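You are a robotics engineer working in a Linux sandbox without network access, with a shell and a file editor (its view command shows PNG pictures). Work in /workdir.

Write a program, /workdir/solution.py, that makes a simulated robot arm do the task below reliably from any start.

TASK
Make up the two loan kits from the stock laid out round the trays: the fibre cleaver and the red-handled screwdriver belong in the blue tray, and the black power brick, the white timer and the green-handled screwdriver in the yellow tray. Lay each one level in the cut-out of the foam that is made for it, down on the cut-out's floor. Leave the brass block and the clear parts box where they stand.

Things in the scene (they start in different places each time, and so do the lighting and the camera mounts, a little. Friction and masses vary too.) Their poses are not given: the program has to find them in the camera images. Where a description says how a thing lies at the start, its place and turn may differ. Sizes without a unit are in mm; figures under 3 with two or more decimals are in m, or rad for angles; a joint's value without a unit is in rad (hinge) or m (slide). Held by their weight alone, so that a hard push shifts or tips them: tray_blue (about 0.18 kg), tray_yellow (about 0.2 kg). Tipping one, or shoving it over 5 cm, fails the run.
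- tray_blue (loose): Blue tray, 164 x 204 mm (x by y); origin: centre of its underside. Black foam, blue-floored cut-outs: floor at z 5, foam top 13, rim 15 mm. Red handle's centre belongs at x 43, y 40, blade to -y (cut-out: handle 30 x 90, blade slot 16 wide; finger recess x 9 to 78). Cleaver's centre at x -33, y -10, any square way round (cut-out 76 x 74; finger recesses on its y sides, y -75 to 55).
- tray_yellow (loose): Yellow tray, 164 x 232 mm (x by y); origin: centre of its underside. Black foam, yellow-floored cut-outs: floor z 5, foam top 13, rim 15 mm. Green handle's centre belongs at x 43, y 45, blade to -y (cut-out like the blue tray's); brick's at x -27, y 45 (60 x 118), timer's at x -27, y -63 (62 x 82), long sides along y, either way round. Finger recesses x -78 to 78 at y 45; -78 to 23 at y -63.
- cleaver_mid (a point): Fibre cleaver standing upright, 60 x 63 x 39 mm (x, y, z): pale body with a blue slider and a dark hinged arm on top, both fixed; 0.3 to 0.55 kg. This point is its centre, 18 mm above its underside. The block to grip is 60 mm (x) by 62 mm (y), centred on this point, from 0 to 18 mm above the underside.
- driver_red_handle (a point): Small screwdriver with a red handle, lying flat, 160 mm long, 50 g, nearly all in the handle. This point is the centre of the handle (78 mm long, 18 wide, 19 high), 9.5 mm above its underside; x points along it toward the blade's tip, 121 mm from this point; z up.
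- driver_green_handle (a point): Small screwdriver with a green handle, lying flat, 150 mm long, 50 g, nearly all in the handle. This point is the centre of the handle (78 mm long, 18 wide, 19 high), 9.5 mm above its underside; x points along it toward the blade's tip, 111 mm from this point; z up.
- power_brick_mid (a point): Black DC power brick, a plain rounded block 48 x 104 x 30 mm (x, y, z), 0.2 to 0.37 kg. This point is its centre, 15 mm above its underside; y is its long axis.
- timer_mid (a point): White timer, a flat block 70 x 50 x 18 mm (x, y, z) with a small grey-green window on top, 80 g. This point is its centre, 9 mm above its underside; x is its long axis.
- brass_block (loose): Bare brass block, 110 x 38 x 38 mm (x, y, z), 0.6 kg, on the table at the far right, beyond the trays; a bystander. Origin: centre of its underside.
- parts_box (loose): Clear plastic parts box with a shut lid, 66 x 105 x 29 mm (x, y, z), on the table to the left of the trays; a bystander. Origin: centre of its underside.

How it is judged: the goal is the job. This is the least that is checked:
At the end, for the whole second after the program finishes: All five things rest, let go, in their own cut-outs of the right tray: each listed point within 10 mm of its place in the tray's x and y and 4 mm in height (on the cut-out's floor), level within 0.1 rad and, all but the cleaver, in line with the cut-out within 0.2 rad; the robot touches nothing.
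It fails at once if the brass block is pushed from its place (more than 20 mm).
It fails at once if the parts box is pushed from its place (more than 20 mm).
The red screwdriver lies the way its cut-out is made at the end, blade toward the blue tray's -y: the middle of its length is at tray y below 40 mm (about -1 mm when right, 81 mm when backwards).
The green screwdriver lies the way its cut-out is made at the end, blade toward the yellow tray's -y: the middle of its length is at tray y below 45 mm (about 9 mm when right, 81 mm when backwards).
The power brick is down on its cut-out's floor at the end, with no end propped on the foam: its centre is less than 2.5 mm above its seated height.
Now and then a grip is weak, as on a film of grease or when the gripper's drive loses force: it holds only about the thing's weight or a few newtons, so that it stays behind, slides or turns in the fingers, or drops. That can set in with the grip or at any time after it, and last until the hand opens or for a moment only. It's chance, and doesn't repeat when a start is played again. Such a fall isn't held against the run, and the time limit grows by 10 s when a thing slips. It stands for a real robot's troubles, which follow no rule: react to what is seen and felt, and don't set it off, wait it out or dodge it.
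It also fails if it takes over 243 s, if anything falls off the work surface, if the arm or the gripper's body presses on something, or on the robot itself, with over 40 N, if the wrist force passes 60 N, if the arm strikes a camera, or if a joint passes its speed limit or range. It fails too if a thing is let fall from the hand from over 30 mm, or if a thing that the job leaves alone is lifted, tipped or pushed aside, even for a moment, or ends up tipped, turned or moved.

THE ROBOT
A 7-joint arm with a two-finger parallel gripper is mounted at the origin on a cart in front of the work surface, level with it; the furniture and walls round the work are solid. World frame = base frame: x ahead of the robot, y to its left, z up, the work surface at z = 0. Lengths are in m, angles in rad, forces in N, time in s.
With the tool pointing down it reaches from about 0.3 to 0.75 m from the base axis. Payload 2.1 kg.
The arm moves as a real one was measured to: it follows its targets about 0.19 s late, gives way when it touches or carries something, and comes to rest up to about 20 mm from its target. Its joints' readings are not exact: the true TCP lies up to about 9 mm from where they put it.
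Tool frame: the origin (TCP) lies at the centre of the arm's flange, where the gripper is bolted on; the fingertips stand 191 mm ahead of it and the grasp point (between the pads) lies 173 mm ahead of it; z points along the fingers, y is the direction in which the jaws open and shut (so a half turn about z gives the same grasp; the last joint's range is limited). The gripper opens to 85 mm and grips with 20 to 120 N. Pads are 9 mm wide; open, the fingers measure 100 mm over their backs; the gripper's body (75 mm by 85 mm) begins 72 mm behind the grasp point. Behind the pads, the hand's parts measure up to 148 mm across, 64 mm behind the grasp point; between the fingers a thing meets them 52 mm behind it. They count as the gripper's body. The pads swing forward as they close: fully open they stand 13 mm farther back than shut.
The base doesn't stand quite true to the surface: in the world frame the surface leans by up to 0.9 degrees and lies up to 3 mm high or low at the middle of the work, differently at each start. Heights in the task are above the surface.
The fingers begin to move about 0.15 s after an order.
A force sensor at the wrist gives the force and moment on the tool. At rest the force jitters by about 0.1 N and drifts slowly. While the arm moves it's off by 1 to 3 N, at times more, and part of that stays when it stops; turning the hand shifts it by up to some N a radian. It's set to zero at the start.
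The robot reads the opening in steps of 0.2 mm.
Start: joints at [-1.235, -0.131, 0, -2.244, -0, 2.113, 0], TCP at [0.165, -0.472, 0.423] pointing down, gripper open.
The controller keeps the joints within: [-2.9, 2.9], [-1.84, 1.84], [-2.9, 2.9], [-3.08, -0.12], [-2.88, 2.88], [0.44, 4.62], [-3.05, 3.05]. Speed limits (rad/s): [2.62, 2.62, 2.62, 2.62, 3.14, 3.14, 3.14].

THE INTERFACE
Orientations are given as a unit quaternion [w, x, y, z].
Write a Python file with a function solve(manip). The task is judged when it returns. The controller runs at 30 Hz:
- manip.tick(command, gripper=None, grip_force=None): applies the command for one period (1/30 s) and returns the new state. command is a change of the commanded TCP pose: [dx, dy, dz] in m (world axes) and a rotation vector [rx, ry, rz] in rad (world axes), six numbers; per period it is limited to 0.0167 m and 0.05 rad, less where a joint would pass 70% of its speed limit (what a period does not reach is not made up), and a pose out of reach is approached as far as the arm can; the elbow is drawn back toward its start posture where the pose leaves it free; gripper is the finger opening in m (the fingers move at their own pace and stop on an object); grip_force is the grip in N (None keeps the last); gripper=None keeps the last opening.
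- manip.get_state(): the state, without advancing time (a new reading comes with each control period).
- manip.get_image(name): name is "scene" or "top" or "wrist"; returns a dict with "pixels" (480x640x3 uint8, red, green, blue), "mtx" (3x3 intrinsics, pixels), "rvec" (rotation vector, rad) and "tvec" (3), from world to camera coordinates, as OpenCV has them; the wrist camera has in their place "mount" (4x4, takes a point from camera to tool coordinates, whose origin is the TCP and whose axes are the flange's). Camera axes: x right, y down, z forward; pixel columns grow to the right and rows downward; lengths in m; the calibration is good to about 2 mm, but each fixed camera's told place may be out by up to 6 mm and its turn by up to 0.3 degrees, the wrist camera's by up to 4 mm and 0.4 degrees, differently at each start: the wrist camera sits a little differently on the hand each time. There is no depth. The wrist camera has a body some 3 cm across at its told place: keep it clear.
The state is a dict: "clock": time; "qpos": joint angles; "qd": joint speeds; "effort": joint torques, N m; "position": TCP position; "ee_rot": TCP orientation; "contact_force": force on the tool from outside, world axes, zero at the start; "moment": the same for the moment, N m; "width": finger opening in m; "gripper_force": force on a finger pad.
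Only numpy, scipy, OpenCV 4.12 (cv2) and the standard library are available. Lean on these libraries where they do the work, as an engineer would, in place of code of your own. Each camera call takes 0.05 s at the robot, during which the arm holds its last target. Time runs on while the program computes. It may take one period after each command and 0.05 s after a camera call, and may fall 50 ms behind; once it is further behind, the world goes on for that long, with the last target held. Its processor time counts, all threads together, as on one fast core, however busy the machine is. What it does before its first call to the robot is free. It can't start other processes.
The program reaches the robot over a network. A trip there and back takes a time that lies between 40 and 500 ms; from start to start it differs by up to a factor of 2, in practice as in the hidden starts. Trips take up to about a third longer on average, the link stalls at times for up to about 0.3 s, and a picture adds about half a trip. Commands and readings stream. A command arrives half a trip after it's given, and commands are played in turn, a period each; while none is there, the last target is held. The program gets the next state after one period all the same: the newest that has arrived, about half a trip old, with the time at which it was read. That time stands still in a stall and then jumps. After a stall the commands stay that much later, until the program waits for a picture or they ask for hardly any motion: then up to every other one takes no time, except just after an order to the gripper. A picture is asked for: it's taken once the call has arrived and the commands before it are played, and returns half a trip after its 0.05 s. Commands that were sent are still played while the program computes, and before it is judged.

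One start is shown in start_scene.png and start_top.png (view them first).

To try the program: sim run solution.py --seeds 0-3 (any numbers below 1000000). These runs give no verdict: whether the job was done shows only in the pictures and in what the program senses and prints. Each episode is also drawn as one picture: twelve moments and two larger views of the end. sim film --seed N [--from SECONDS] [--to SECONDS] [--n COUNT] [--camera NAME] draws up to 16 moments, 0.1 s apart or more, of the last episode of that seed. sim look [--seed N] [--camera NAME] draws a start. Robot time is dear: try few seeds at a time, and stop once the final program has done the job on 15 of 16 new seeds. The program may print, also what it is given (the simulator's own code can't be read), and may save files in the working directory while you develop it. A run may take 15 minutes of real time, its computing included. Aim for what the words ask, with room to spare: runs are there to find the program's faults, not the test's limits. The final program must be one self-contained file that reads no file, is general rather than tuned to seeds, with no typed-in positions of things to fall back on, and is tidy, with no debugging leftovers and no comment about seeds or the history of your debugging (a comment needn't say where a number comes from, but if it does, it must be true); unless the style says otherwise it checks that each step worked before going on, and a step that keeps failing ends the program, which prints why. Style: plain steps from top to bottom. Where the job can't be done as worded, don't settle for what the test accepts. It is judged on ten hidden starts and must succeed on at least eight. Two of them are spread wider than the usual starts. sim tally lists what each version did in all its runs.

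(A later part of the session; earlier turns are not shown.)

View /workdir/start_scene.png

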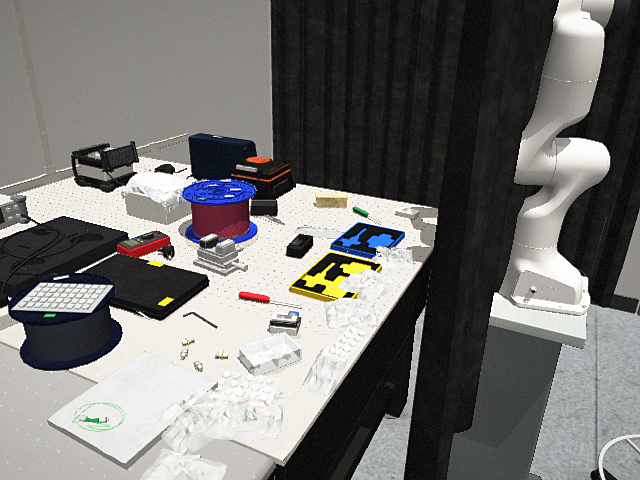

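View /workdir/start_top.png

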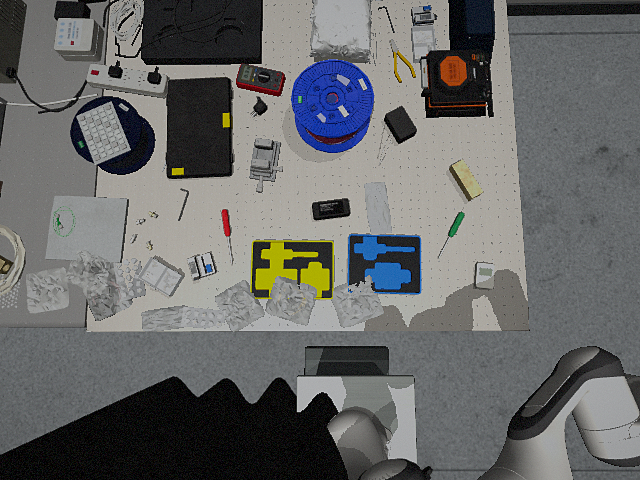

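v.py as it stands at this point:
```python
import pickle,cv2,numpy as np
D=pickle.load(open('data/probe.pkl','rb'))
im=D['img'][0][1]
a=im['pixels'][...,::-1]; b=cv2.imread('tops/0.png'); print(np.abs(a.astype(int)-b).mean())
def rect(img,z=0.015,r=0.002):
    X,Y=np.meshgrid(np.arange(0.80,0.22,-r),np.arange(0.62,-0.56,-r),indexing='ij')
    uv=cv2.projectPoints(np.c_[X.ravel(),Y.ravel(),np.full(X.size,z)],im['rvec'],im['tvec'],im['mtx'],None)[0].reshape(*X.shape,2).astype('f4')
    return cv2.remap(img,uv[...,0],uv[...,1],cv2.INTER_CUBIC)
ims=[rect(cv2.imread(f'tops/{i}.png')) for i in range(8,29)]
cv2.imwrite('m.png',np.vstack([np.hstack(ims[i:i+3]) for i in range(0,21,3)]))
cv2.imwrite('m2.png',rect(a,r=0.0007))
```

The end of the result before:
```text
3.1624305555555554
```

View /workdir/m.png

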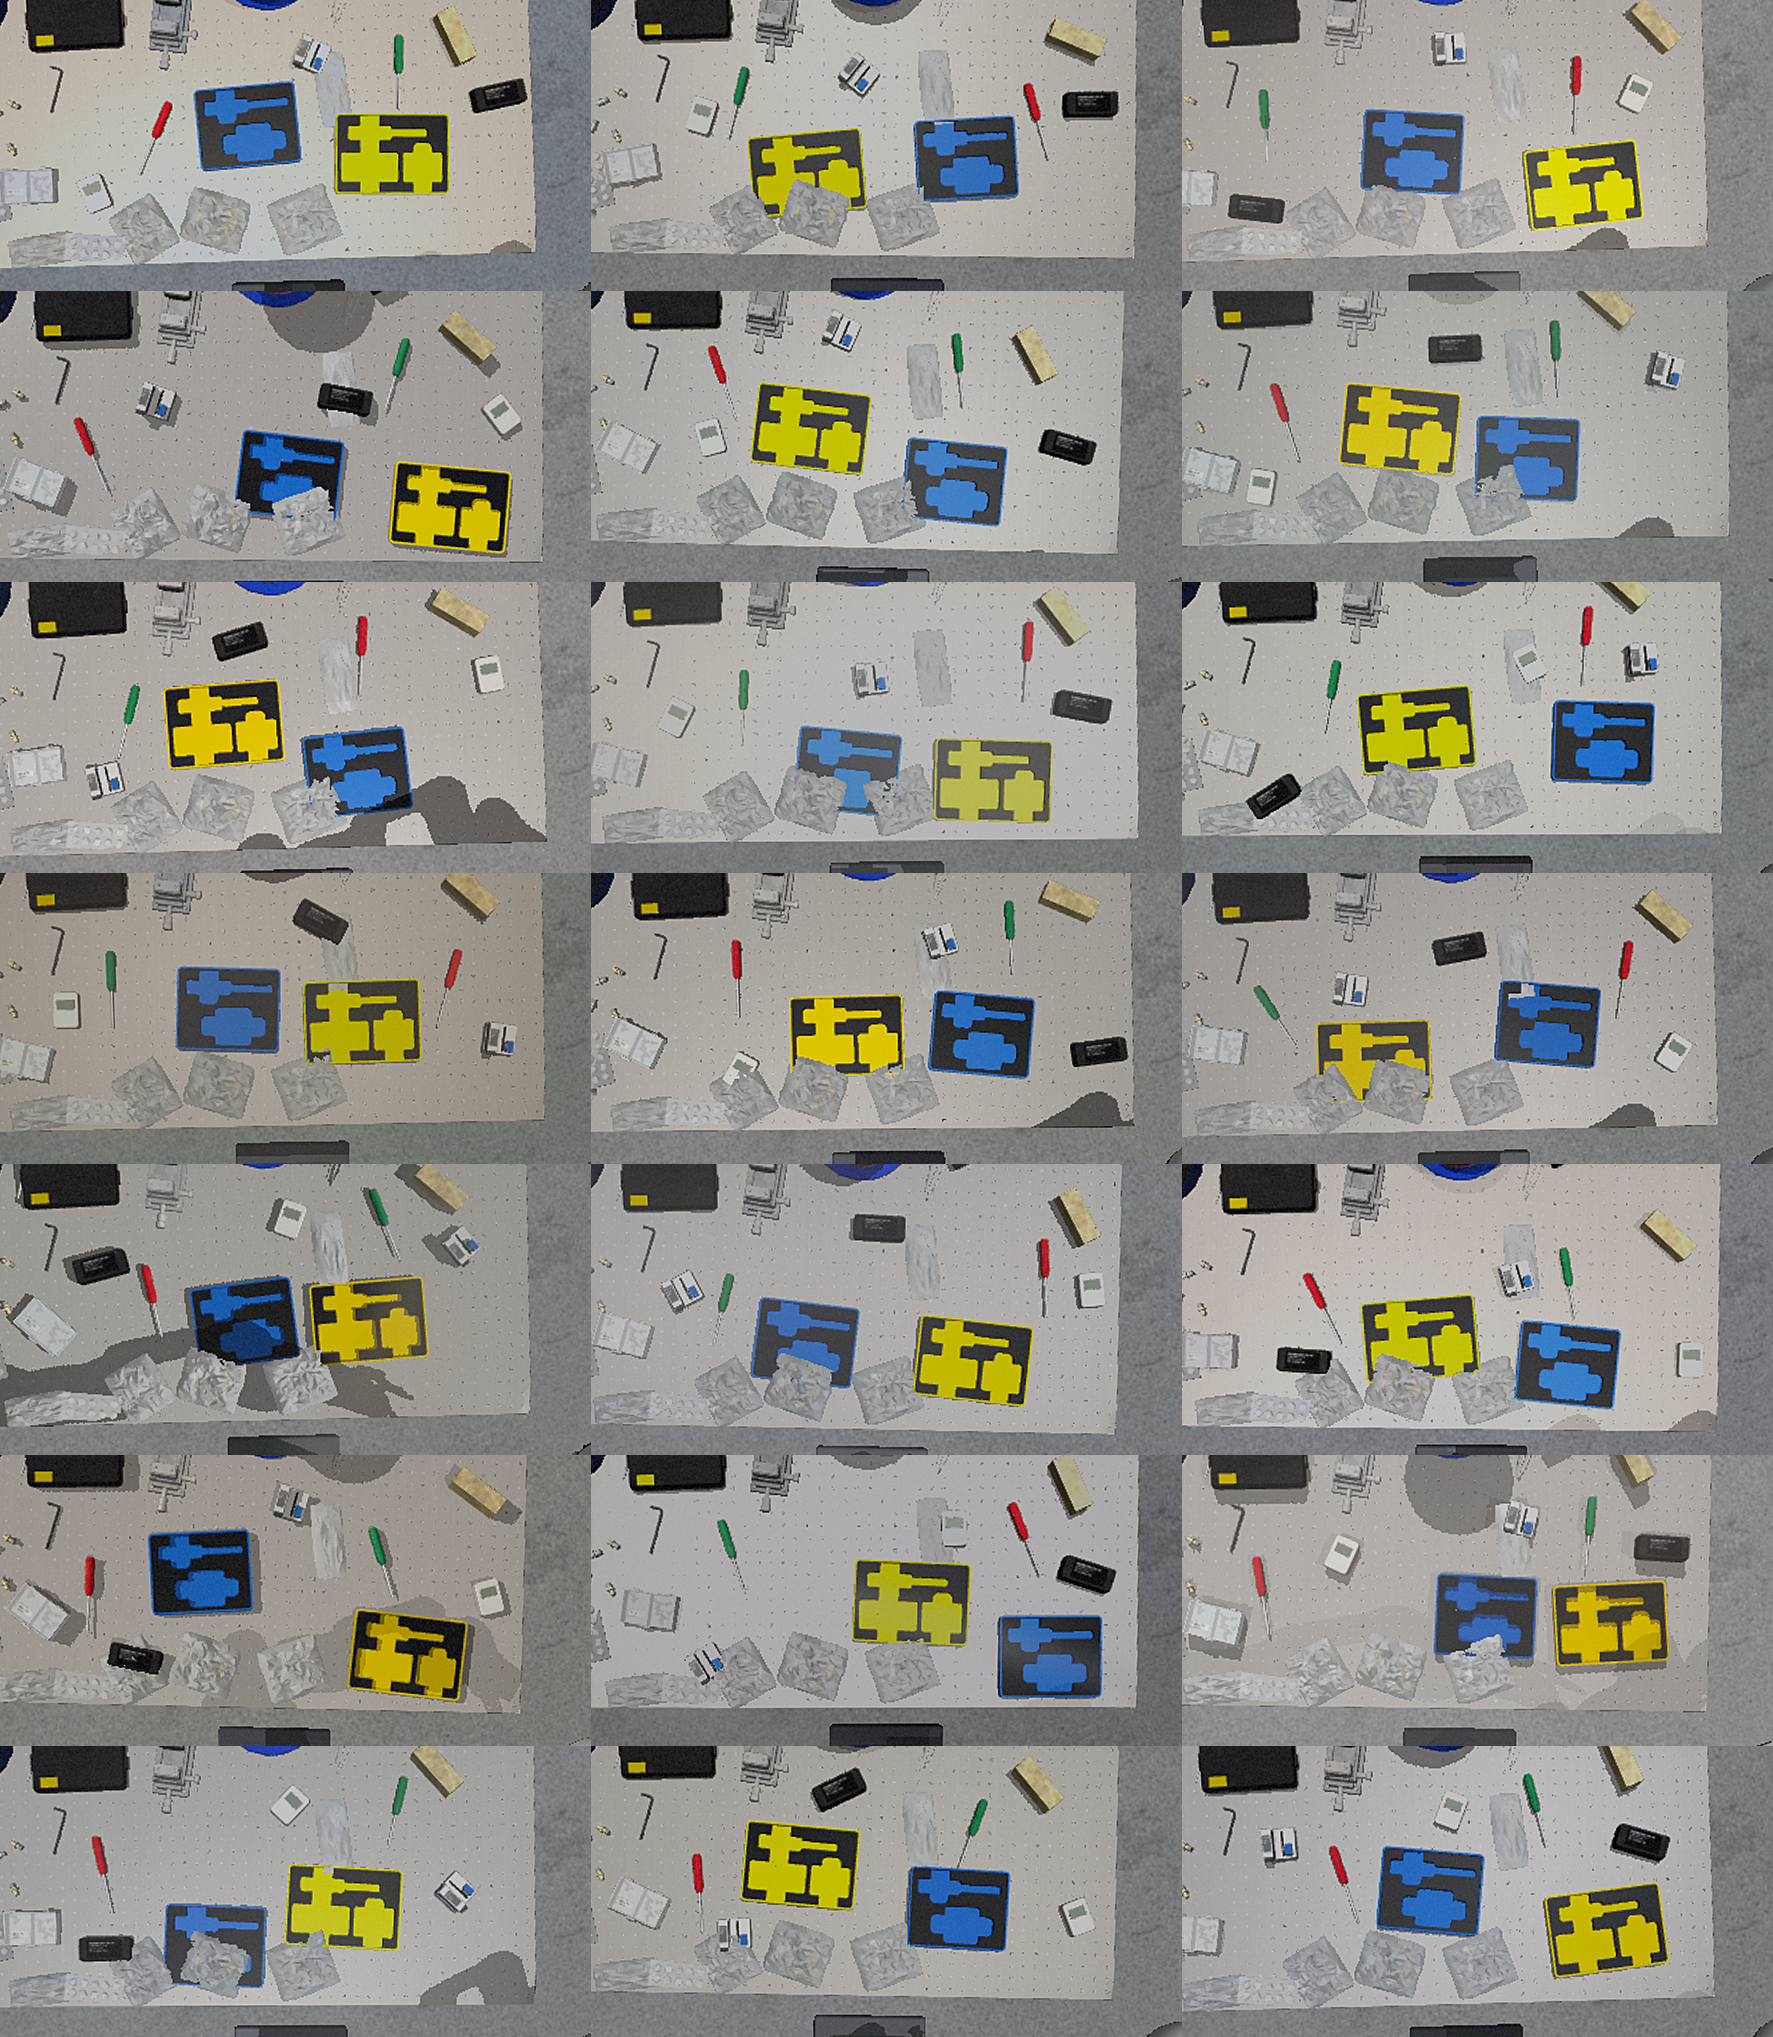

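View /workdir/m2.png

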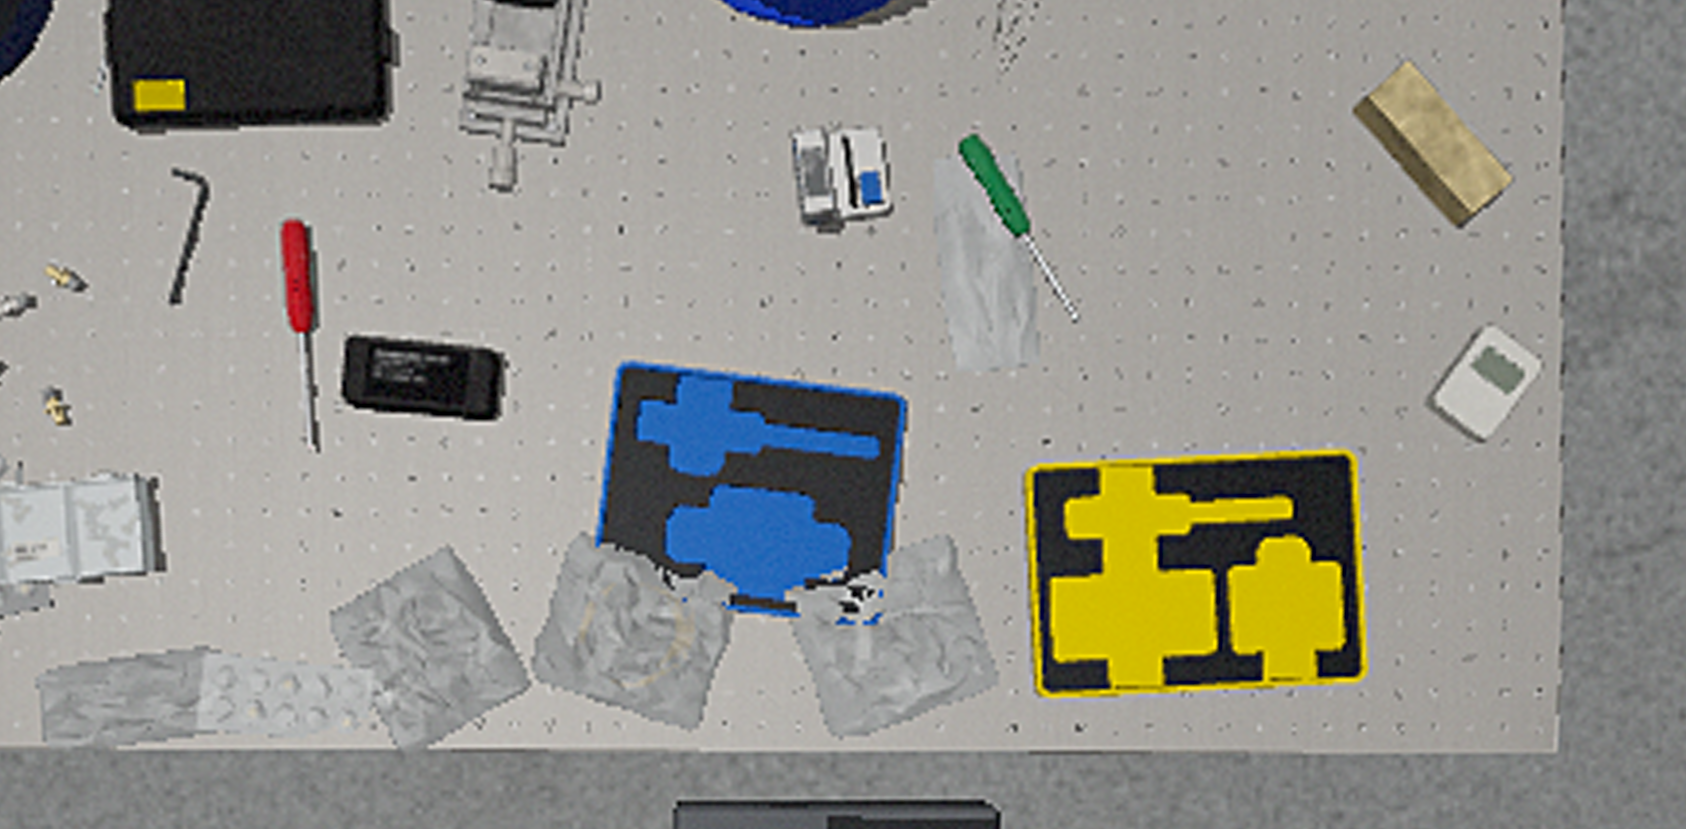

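```bash
cd /workdir; cat > probe2.py <<'E'
import numpy as np, pickle, time, cv2
from scipy.spatial.transform import Rotation as Rot
TIP=np.array([0,0,.191])
def down(y): return Rot.from_euler('z',y)*Rot.from_euler('x',np.pi)
def solve(m):
    np.set_printoptions(precision=4,suppress=True,linewidth=150)
    D={'log':[], 'img':[]}
    class A: pass
    a=A(); a.s=m.get_state()
    def meas():
        q=a.s['ee_rot'];R=Rot.from_quat([*q[1:],q[0]]); return a.s['position']+R.apply(TIP),R
    a.p,R=meas(); a.yaw=np.arctan2(*R.as_matrix()[[1,0],0]); a.cp=a.s['position'].copy(); a.cR=R; a.b=np.zeros(6); a.g=0.085;a.f=40
    def err():
        p,R=meas(); return np.r_[a.p-p,(down(a.yaw)*R.inv()).as_rotvec()]
    def tick(tag=''):
        R=Rot.from_rotvec(a.b[3:])*down(a.yaw); p=a.p+a.b[:3]-R.apply(TIP)
        a.s=m.tick(np.r_[p-a.cp,(R*a.cR.inv()).as_rotvec()],a.g,a.f); a.cp,a.cR=p,R
        D['log'].append((tag,a.p.copy(),a.yaw,a.b.copy(),err(),a.s))
    def go(p,yaw):
        p0,y0=a.p.copy(),a.yaw;p=np.array(p,float)
        n=int(30*max(0.5,np.linalg.norm(p-p0)/0.22,abs(yaw-y0)/0.8))
        for i in range(1,n+1):
            t=i/n;u=t*t*(3-2*t);a.p=p0+(p-p0)*u;a.yaw=y0+(yaw-y0)*u;tick('go')
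    def hold(T,k=0):
        for i in range(int(T*30)):
            a.b+=k/30*err();tick('hold%g'%k)
    def snap(n):
        im=m.get_image('wrist');tick('snap');D['img'].append((n,im,a.s))
    def touch():
        f0=np.mean([l[-1]['contact_force'] for l in D['log'][-6:]],0)
        for i in range(200):
            a.p[2]-=0.025/30; e=err();e[2]=0;a.b+=1.0/30*e;tick('touch')
            if a.s['contact_force'][2]-f0[2]>6: break
        hold(0.8); print('touch',meas()[0],a.p,a.b,a.s['contact_force']-f0,a.s['width'])
    def item(n,x,y,yaw,w):
        go([x,y,.10],yaw+1.0);hold(1);snap(n)
        go([x,y,.10],yaw);hold(1);snap(n)
        a.g=w
        go([x,y,.05],yaw);hold(.7);hold(2,1.2);snap(n);print(n,err(),a.b)
    go([0.45,-0.4,.15],-0.6)
    item('timer',.532,-.42,-0.6,.08)
    touch(); a.p[2]=meas()[0][2]+0.008; hold(1.5,0); print(meas()[0]); a.g=0; hold(1.2);snap('timer');print(a.s)
    go(a.p+[0,0,.05],a.yaw);hold(1);snap('timer');print(a.s)
    go(a.p-[0,0,.05],a.yaw);hold(1);a.g=.085;hold(.6);go(a.p+[0,0,.1],a.yaw)
    go([.40,-.218,.16],0);hold(1);snap('yellow')
    go([.40,-.218,.12],1.57);hold(1);snap('yellow')
    item('green',.670,-.076,0.55,.04)
    touch();go([.67,-.076,.1],a.yaw);a.g=.085
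    item('cleaver',.677,.031,0.1,.085);go([.677,.031,.1],-1.3);hold(1);snap('cleaver')
    go([.49,.095,.15],0);hold(1);snap('blue')
    go([.46,.095,.12],1.57);hold(1);snap('blue')
    item('brick',.536,.325,1.47,.08)
    touch(); a.p[2]=meas()[0][2]+0.010; hold(1.5,0); print(meas()[0]); a.g=0; hold(1.2);snap('brick');print(a.s)
    go(a.p+[0,0,.05],a.yaw);hold(1);snap('brick');print(a.s)
    p=a.p.copy();go([.47,.095,p[2]],a.yaw);hold(1);snap('brick');go(p,a.yaw)
    go(a.p-[0,0,.05],a.yaw);hold(1);a.g=.085;hold(.6);go(a.p+[0,0,.1],a.yaw)
    item('red',.606,.412,0.08,.04)
    pickle.dump(D,open('data/probe2.pkl','wb'))
E
sim run probe2.py --seeds 0
cat > v.py <<'E'
import pickle,cv2,numpy as np
D=pickle.load(open('data/probe2.pkl','rb'))
ims=[im['pixels'][...,::-1].copy() for n,im,a in D['img']]
for i,im in enumerate(ims): cv2.putText(im,str(i),(5,25),0,1,(0,0,255),2)
while len(ims)%15: ims.append(ims[0]*0)
for k in range(2): cv2.imwrite(f'm{k}.png',np.vstack([np.hstack(ims[i:i+3]) for i in range(15*k,15*k+15,3)]))
E
python3 v.py
```

View /workdir/m0.png

View /workdir/m1.png

```text
seed 0: ran (100.28 s, 0.11 s of it while the program computed)
  peaks (forces smoothed over 0.04 s; joint_speed as a share of its limit): {'wrist_N': 29.38, 'joint_speed': 0.48}
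  printed:
    timer [-0.0019  0.0011  0.      0.0045  0.0014  0.0046] [ 0.0065 -0.      0.0082  0.0057 -0.021  -0.0268]
    touch [ 0.5317 -0.4194 -0.0068] [ 0.532  -0.42   -0.0333] [ 0.0035  0.0009  0.0082  0.0087 -0.0194 -0.0087] [-2.4365  2.2112 10.6195] 0.08003
    [ 0.5319 -0.4194 -0.0065]
    {'clock': 18.375, 'qpos': array([-0.6686,  0.6978, -0.0048, -1.6908,  0.0142,  2.4012, -0.0734]), 'qd': array([-0.0004, -0.    ,  0.0006, -0.0006,  0.0002,  0.0007, -0.    ]), 'effort': array([ -0.1501, -45.9686,   1.7743,  19.4732,   0.7921,   2.4999,  -0.0523]), 'position': array([ 0.5306, -0.4227,  0.1925]), 'ee_rot': array([-0.0008,  0.9539, -0.2999,  0.0071]), 'contact_force': array([-4.4964, -0.3234,  6.6088]), 'moment': array([-0.1588,  0.323 ,  0.0256]), 'gripper_force': 11.65520315116737, 'width': 0.049679}
    {'clock': 20.5917, 'qpos': array([-0.6685,  0.6447, -0.0042, -1.6907,  0.0142,  2.3625, -0.0735]), 'qd': array([-0.0003,  0.0001, -0.0005,  0.0002,  0.0006, -0.0004, -0.0007]), 'effort': array([ -0.267 , -50.8489,   1.5711,  22.2482,   0.8382,   1.7608,  -0.0241]), 'position': array([ 0.5329, -0.4239,  0.2251]), 'ee_rot': array([ 0.0014,  0.954 , -0.2995,  0.014 ]), 'contact_force': array([-3.845 , -0.4725, -0.9199]), 'moment': array([0.0301, 0.2005, 0.0299]), 'gripper_force': 48.01605319138616, 'width': 0.047716}
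    green [-0.0022  0.0009 -0.0004  0.0022 -0.0029  0.0012] [-0.0011 -0.0024  0.0284 -0.0078  0.0194 -0.0163]
    touch [ 0.6692 -0.0763  0.0053] [ 0.67   -0.076  -0.0258] [ 0.0028 -0.0015  0.0284 -0.007  -0.0137 -0.0143] [-5.6477  0.5127 14.2491] 0.040015
    cleaver [ 0.0016 -0.0007  0.0015 -0.0039 -0.0015  0.0014] [ 0.0046  0.0018  0.0166  0.0097 -0.0088 -0.0204]
    brick [-0.0038 -0.0032 -0.0001 -0.0079  0.0086  0.0026] [ 0.0021  0.0031  0.0271  0.0095 -0.0032 -0.0211]
    touch [ 0.5349  0.3243 -0.0008] [ 0.536   0.325  -0.0275] [ 0.0037  0.002   0.0271  0.0083 -0.0142 -0.0121] [-5.8576 -2.8762 13.0086] 0.08003
    [ 0.5351  0.3245 -0.0005]
    {'clock': 80.8583, 'qpos': array([ 0.5658,  0.5608, -0.0243, -1.9212,  0.022 ,  2.5002, -0.9382]), 'qd': array([-0.0001,  0.0002, -0.0003,  0.0007,  0.0002, -0.0001, -0.0007]), 'effort': array([ -0.9406, -42.1845,   1.4633,  18.3797,  -0.0427,   2.5186,   0.3314]), 'position': array([0.5382, 0.3243, 0.1985]), 'ee_rot': array([0.0016, 0.7431, 0.6691, 0.0091]), 'contact_force': array([ -5.2592, -12.7268,   6.9837]), 'moment': array([-0.7156,  0.394 ,  0.1507]), 'gripper_force': 47.30415434692986, 'width': 0.046659000000000006}
    {'clock': 82.9667, 'qpos': array([ 0.5658,  0.5064, -0.0224, -1.9213,  0.022 ,  2.4521, -0.9382]), 'qd': array([-0.0003,  0.    ,  0.    ,  0.0001,  0.0001,  0.0005, -0.0008]), 'effort': array([ -1.2537, -47.6496,   1.0366,  21.8958,  -0.0179,   2.0371,   0.3482]), 'position': array([0.5388, 0.3262, 0.2283]), 'ee_rot': array([0.0008, 0.7425, 0.6697, 0.0124]), 'contact_force': array([ -5.1847, -11.8983,  -3.0526]), 'moment': array([-0.4771,  0.2641,  0.1312]), 'gripper_force': 42.742377519607544, 'width': 0.046659000000000006}
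    red [-0.0012 -0.0009 -0.002  -0.0001 -0.0026  0.001 ] [-0.0026 -0.0022  0.0499 -0.0091  0.0188 -0.0179]
seed 0 drawn, picture: /workdir/pics/film_2_0.png
1 run
```

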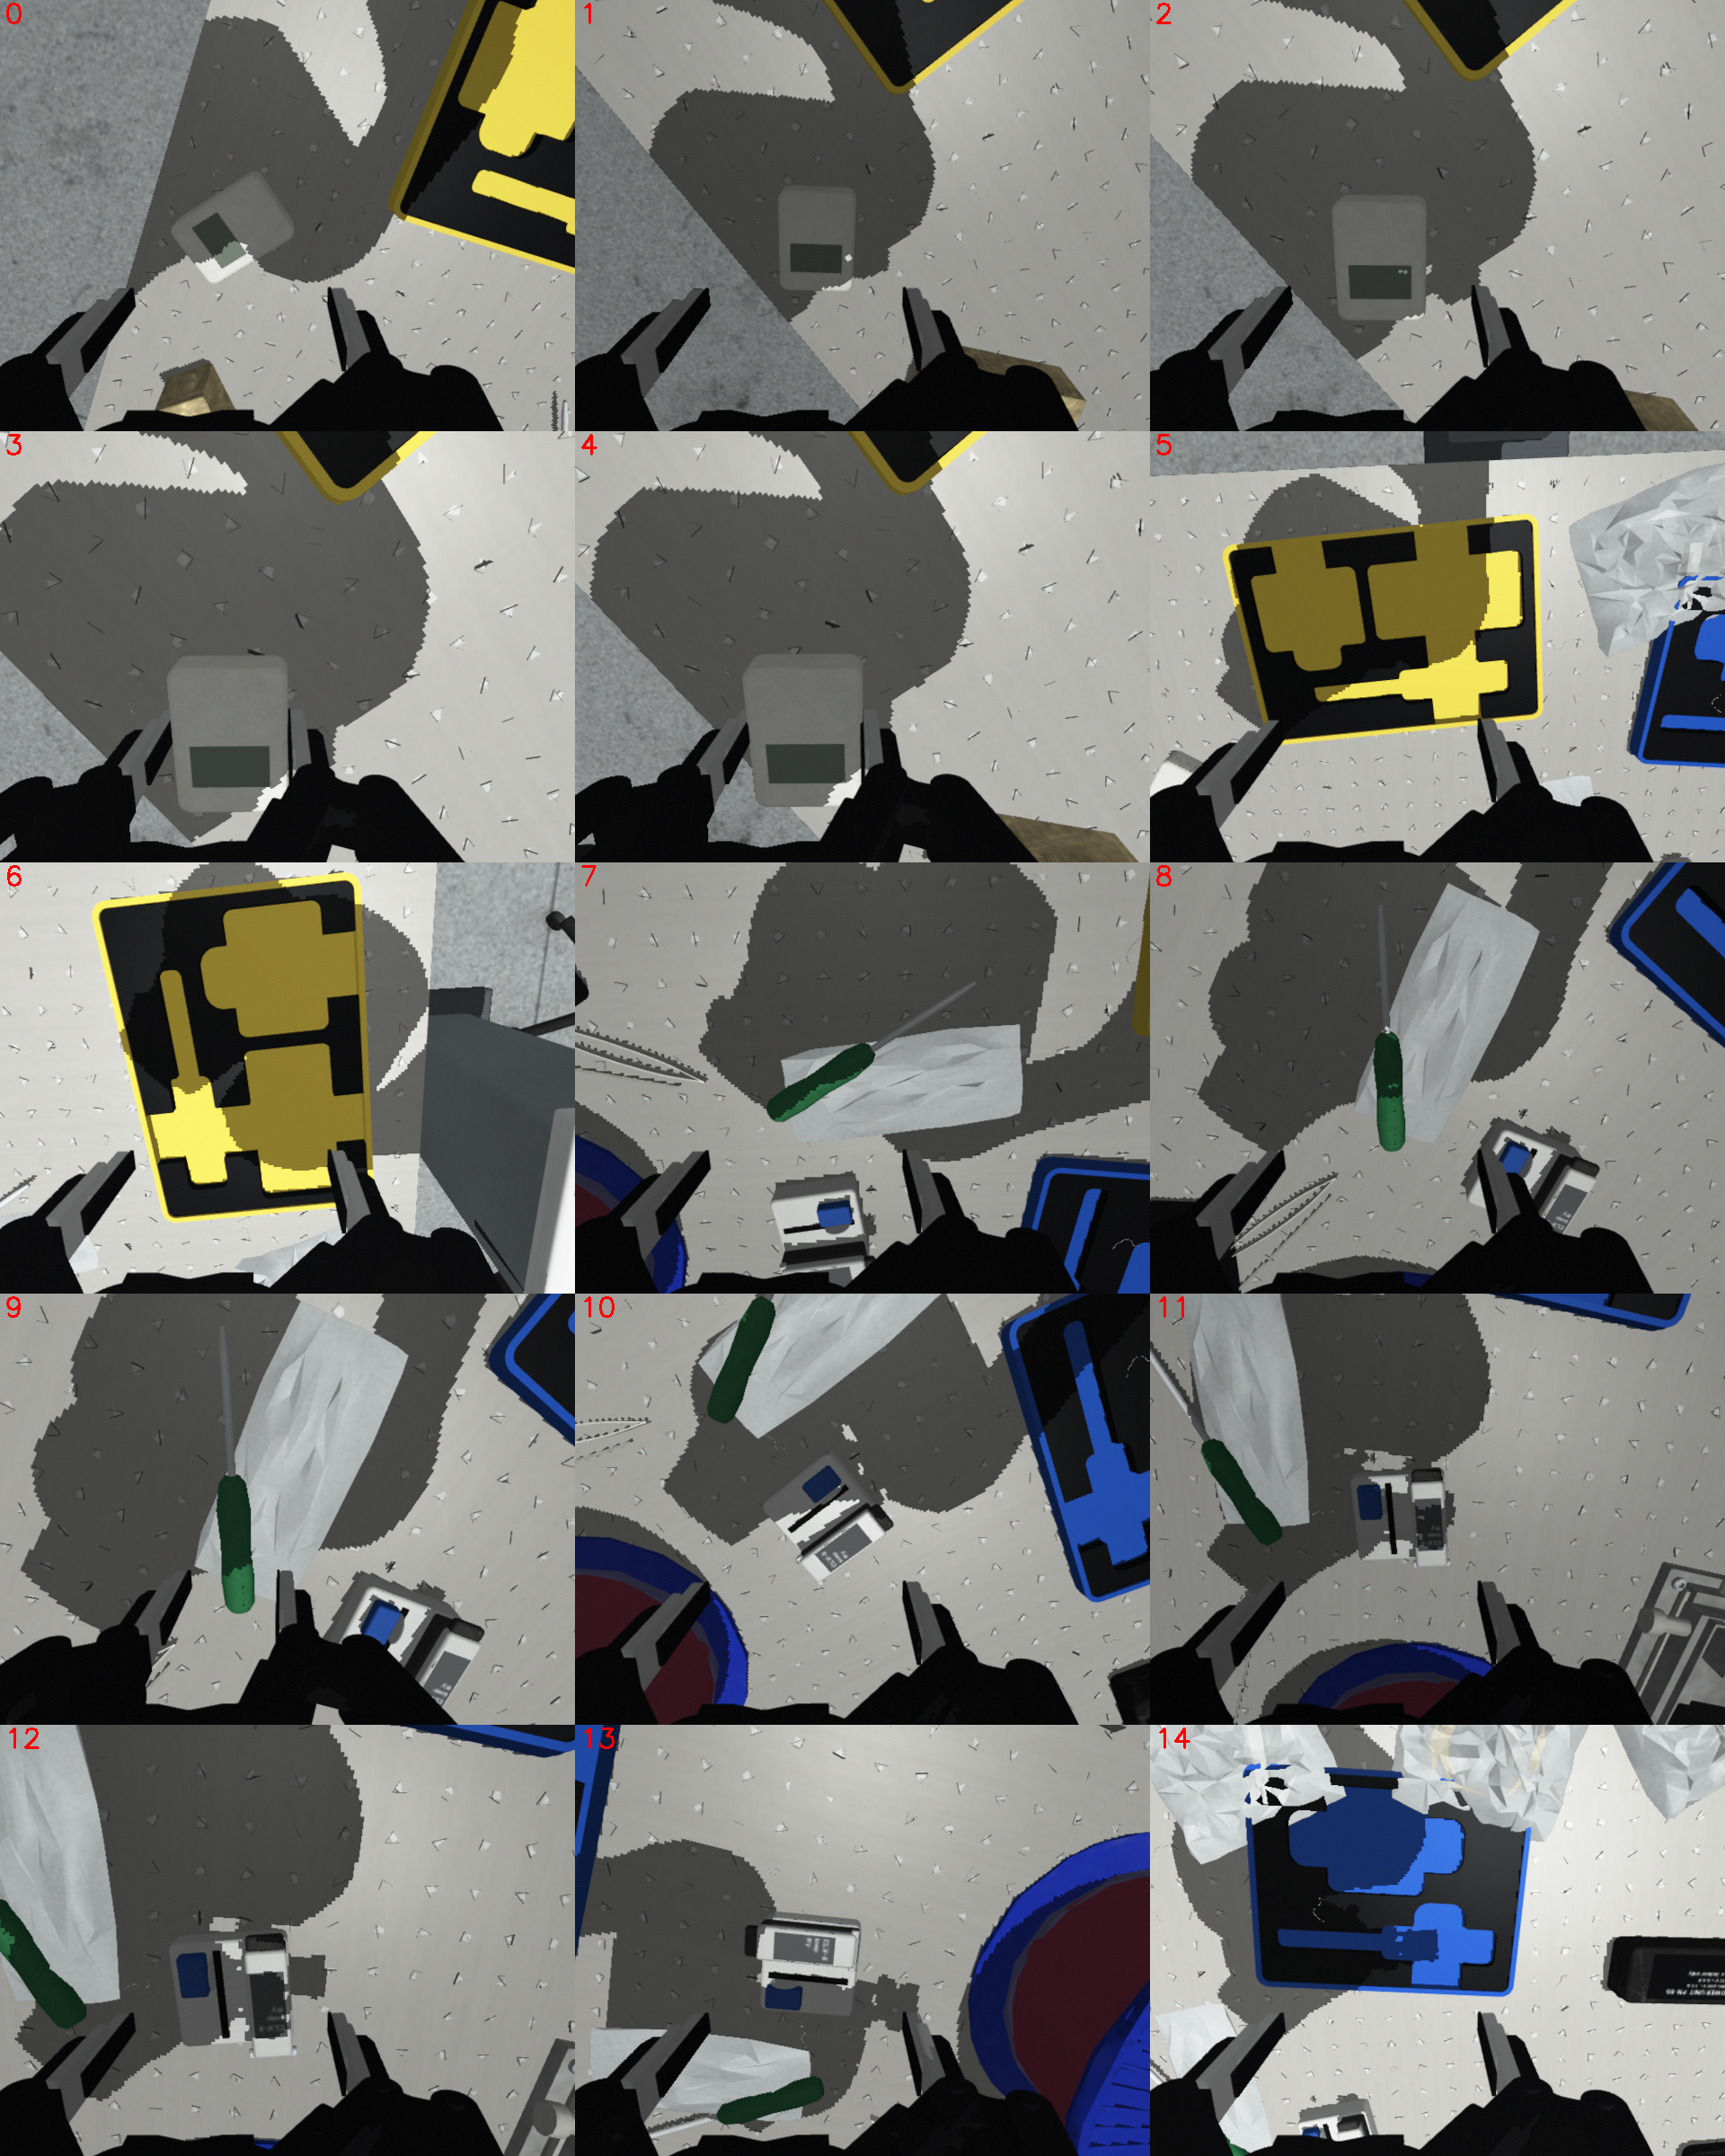

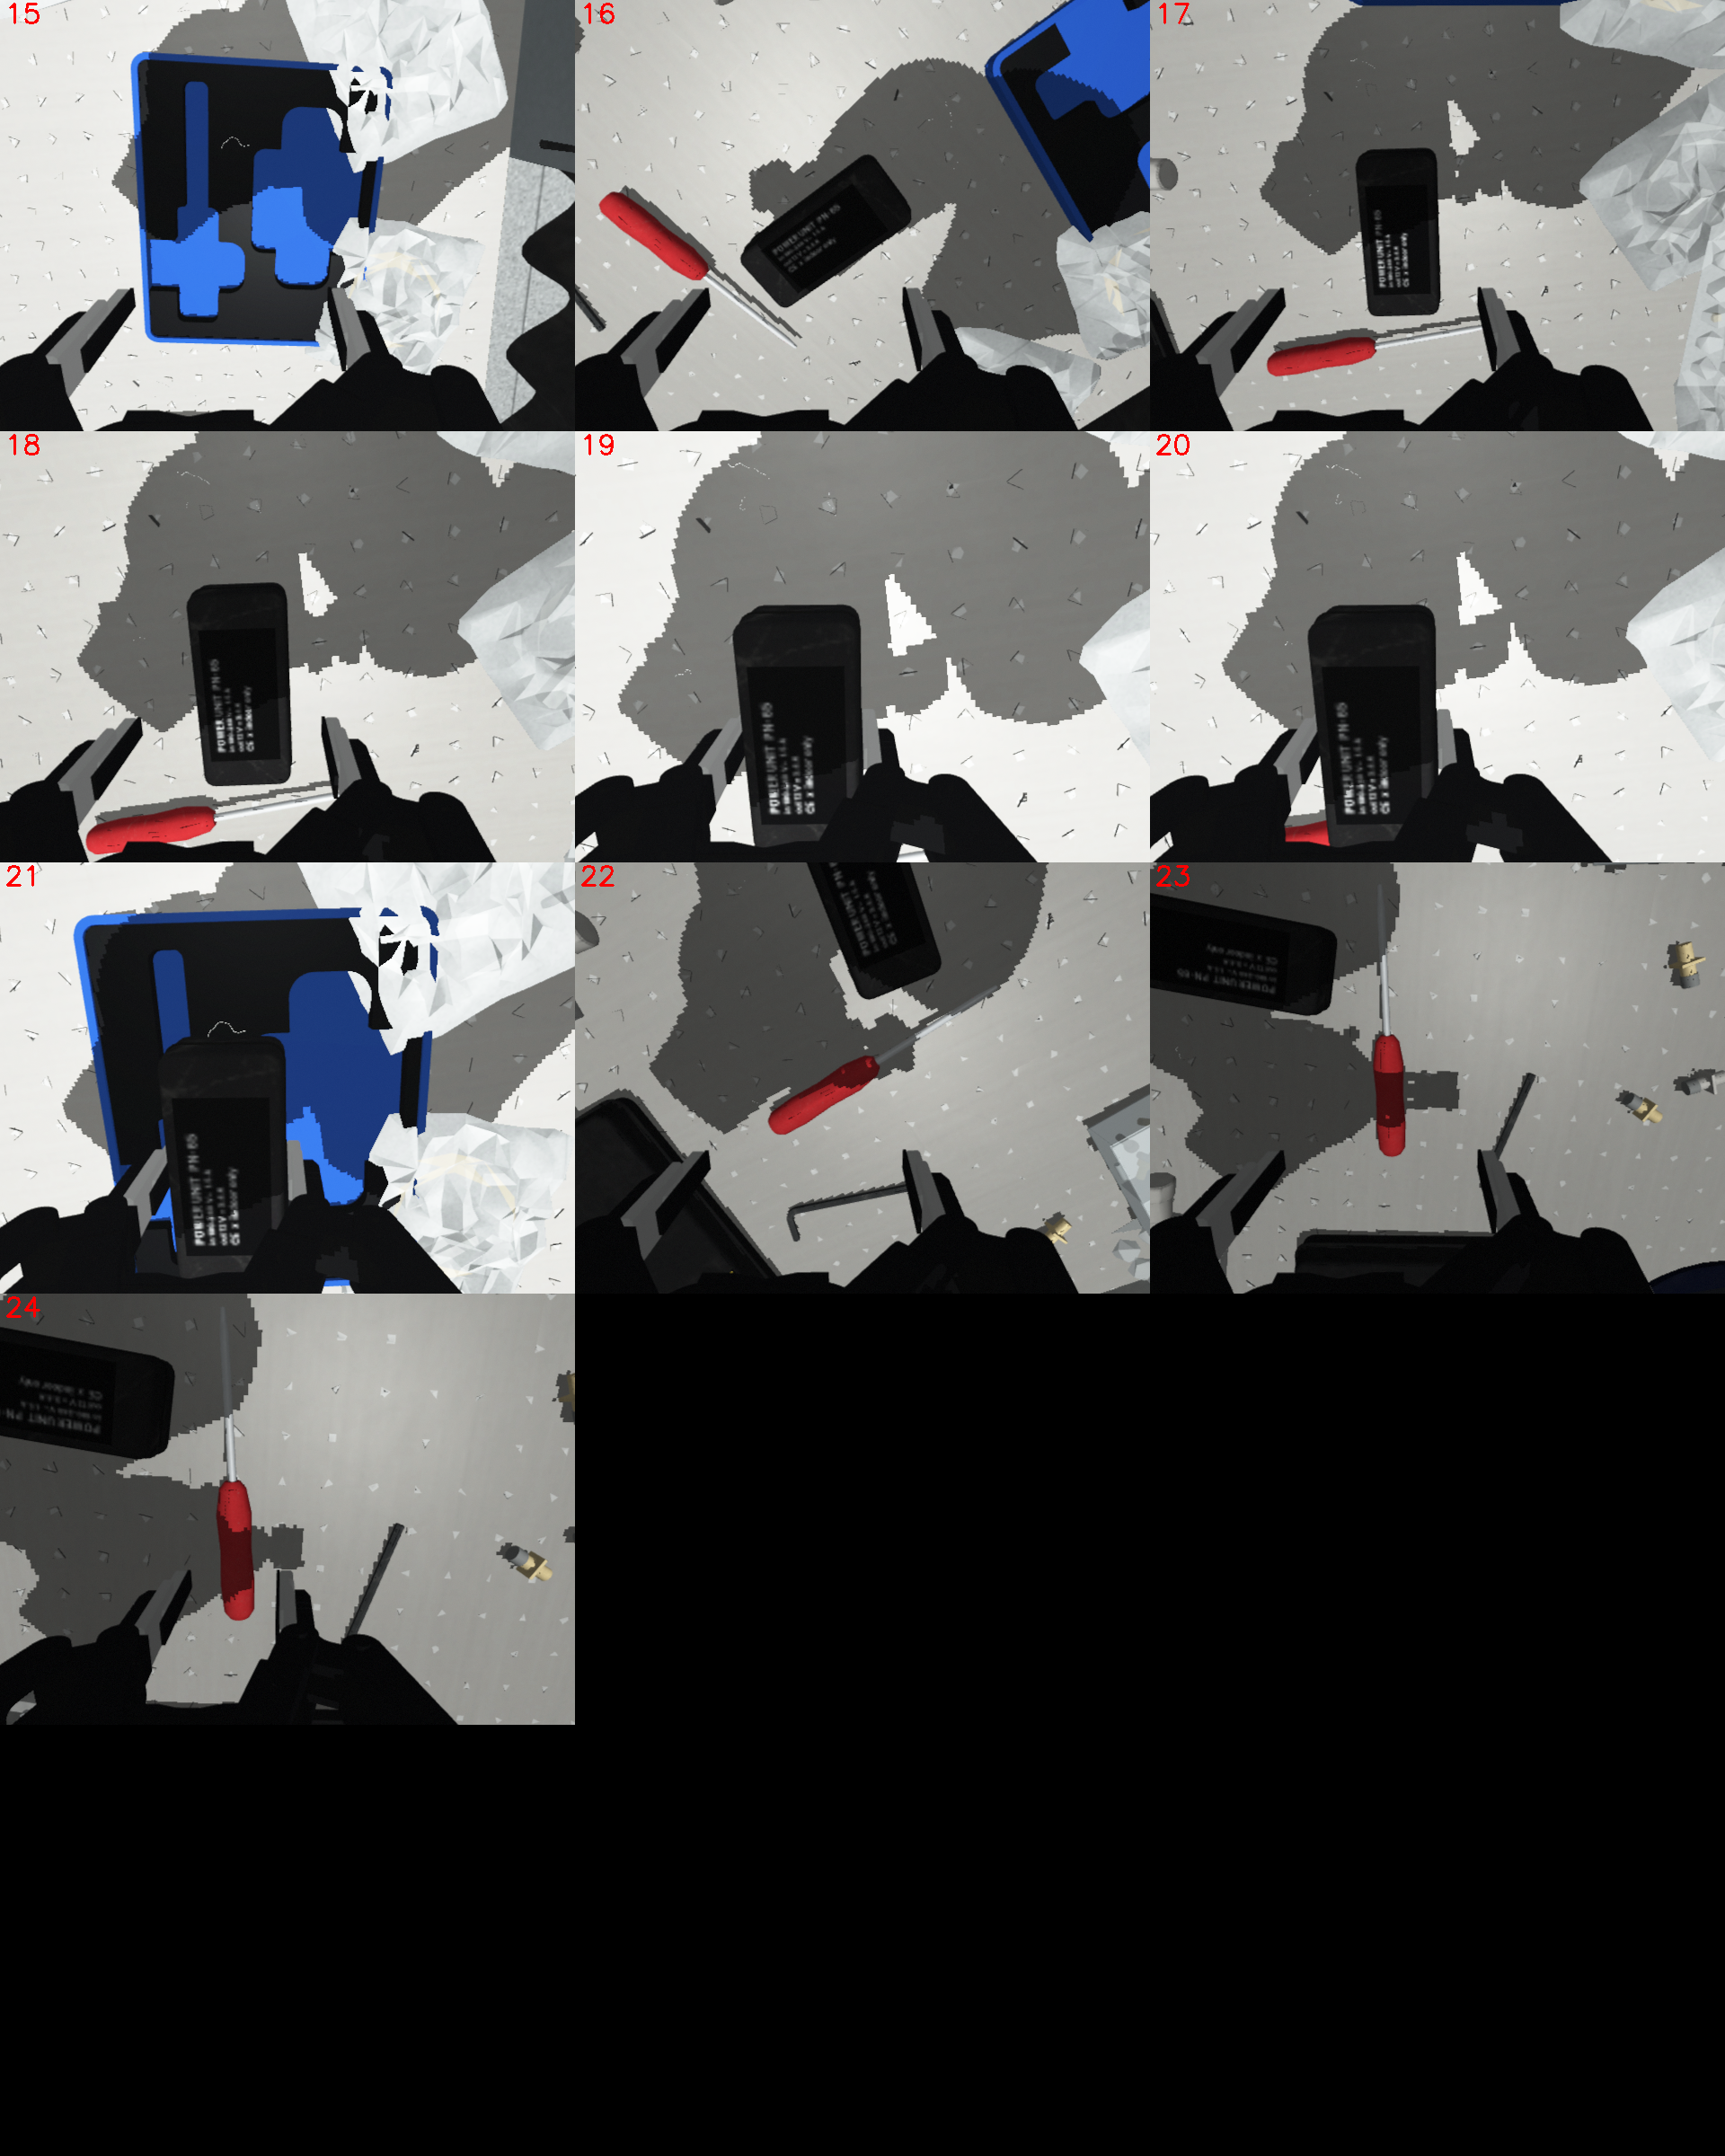

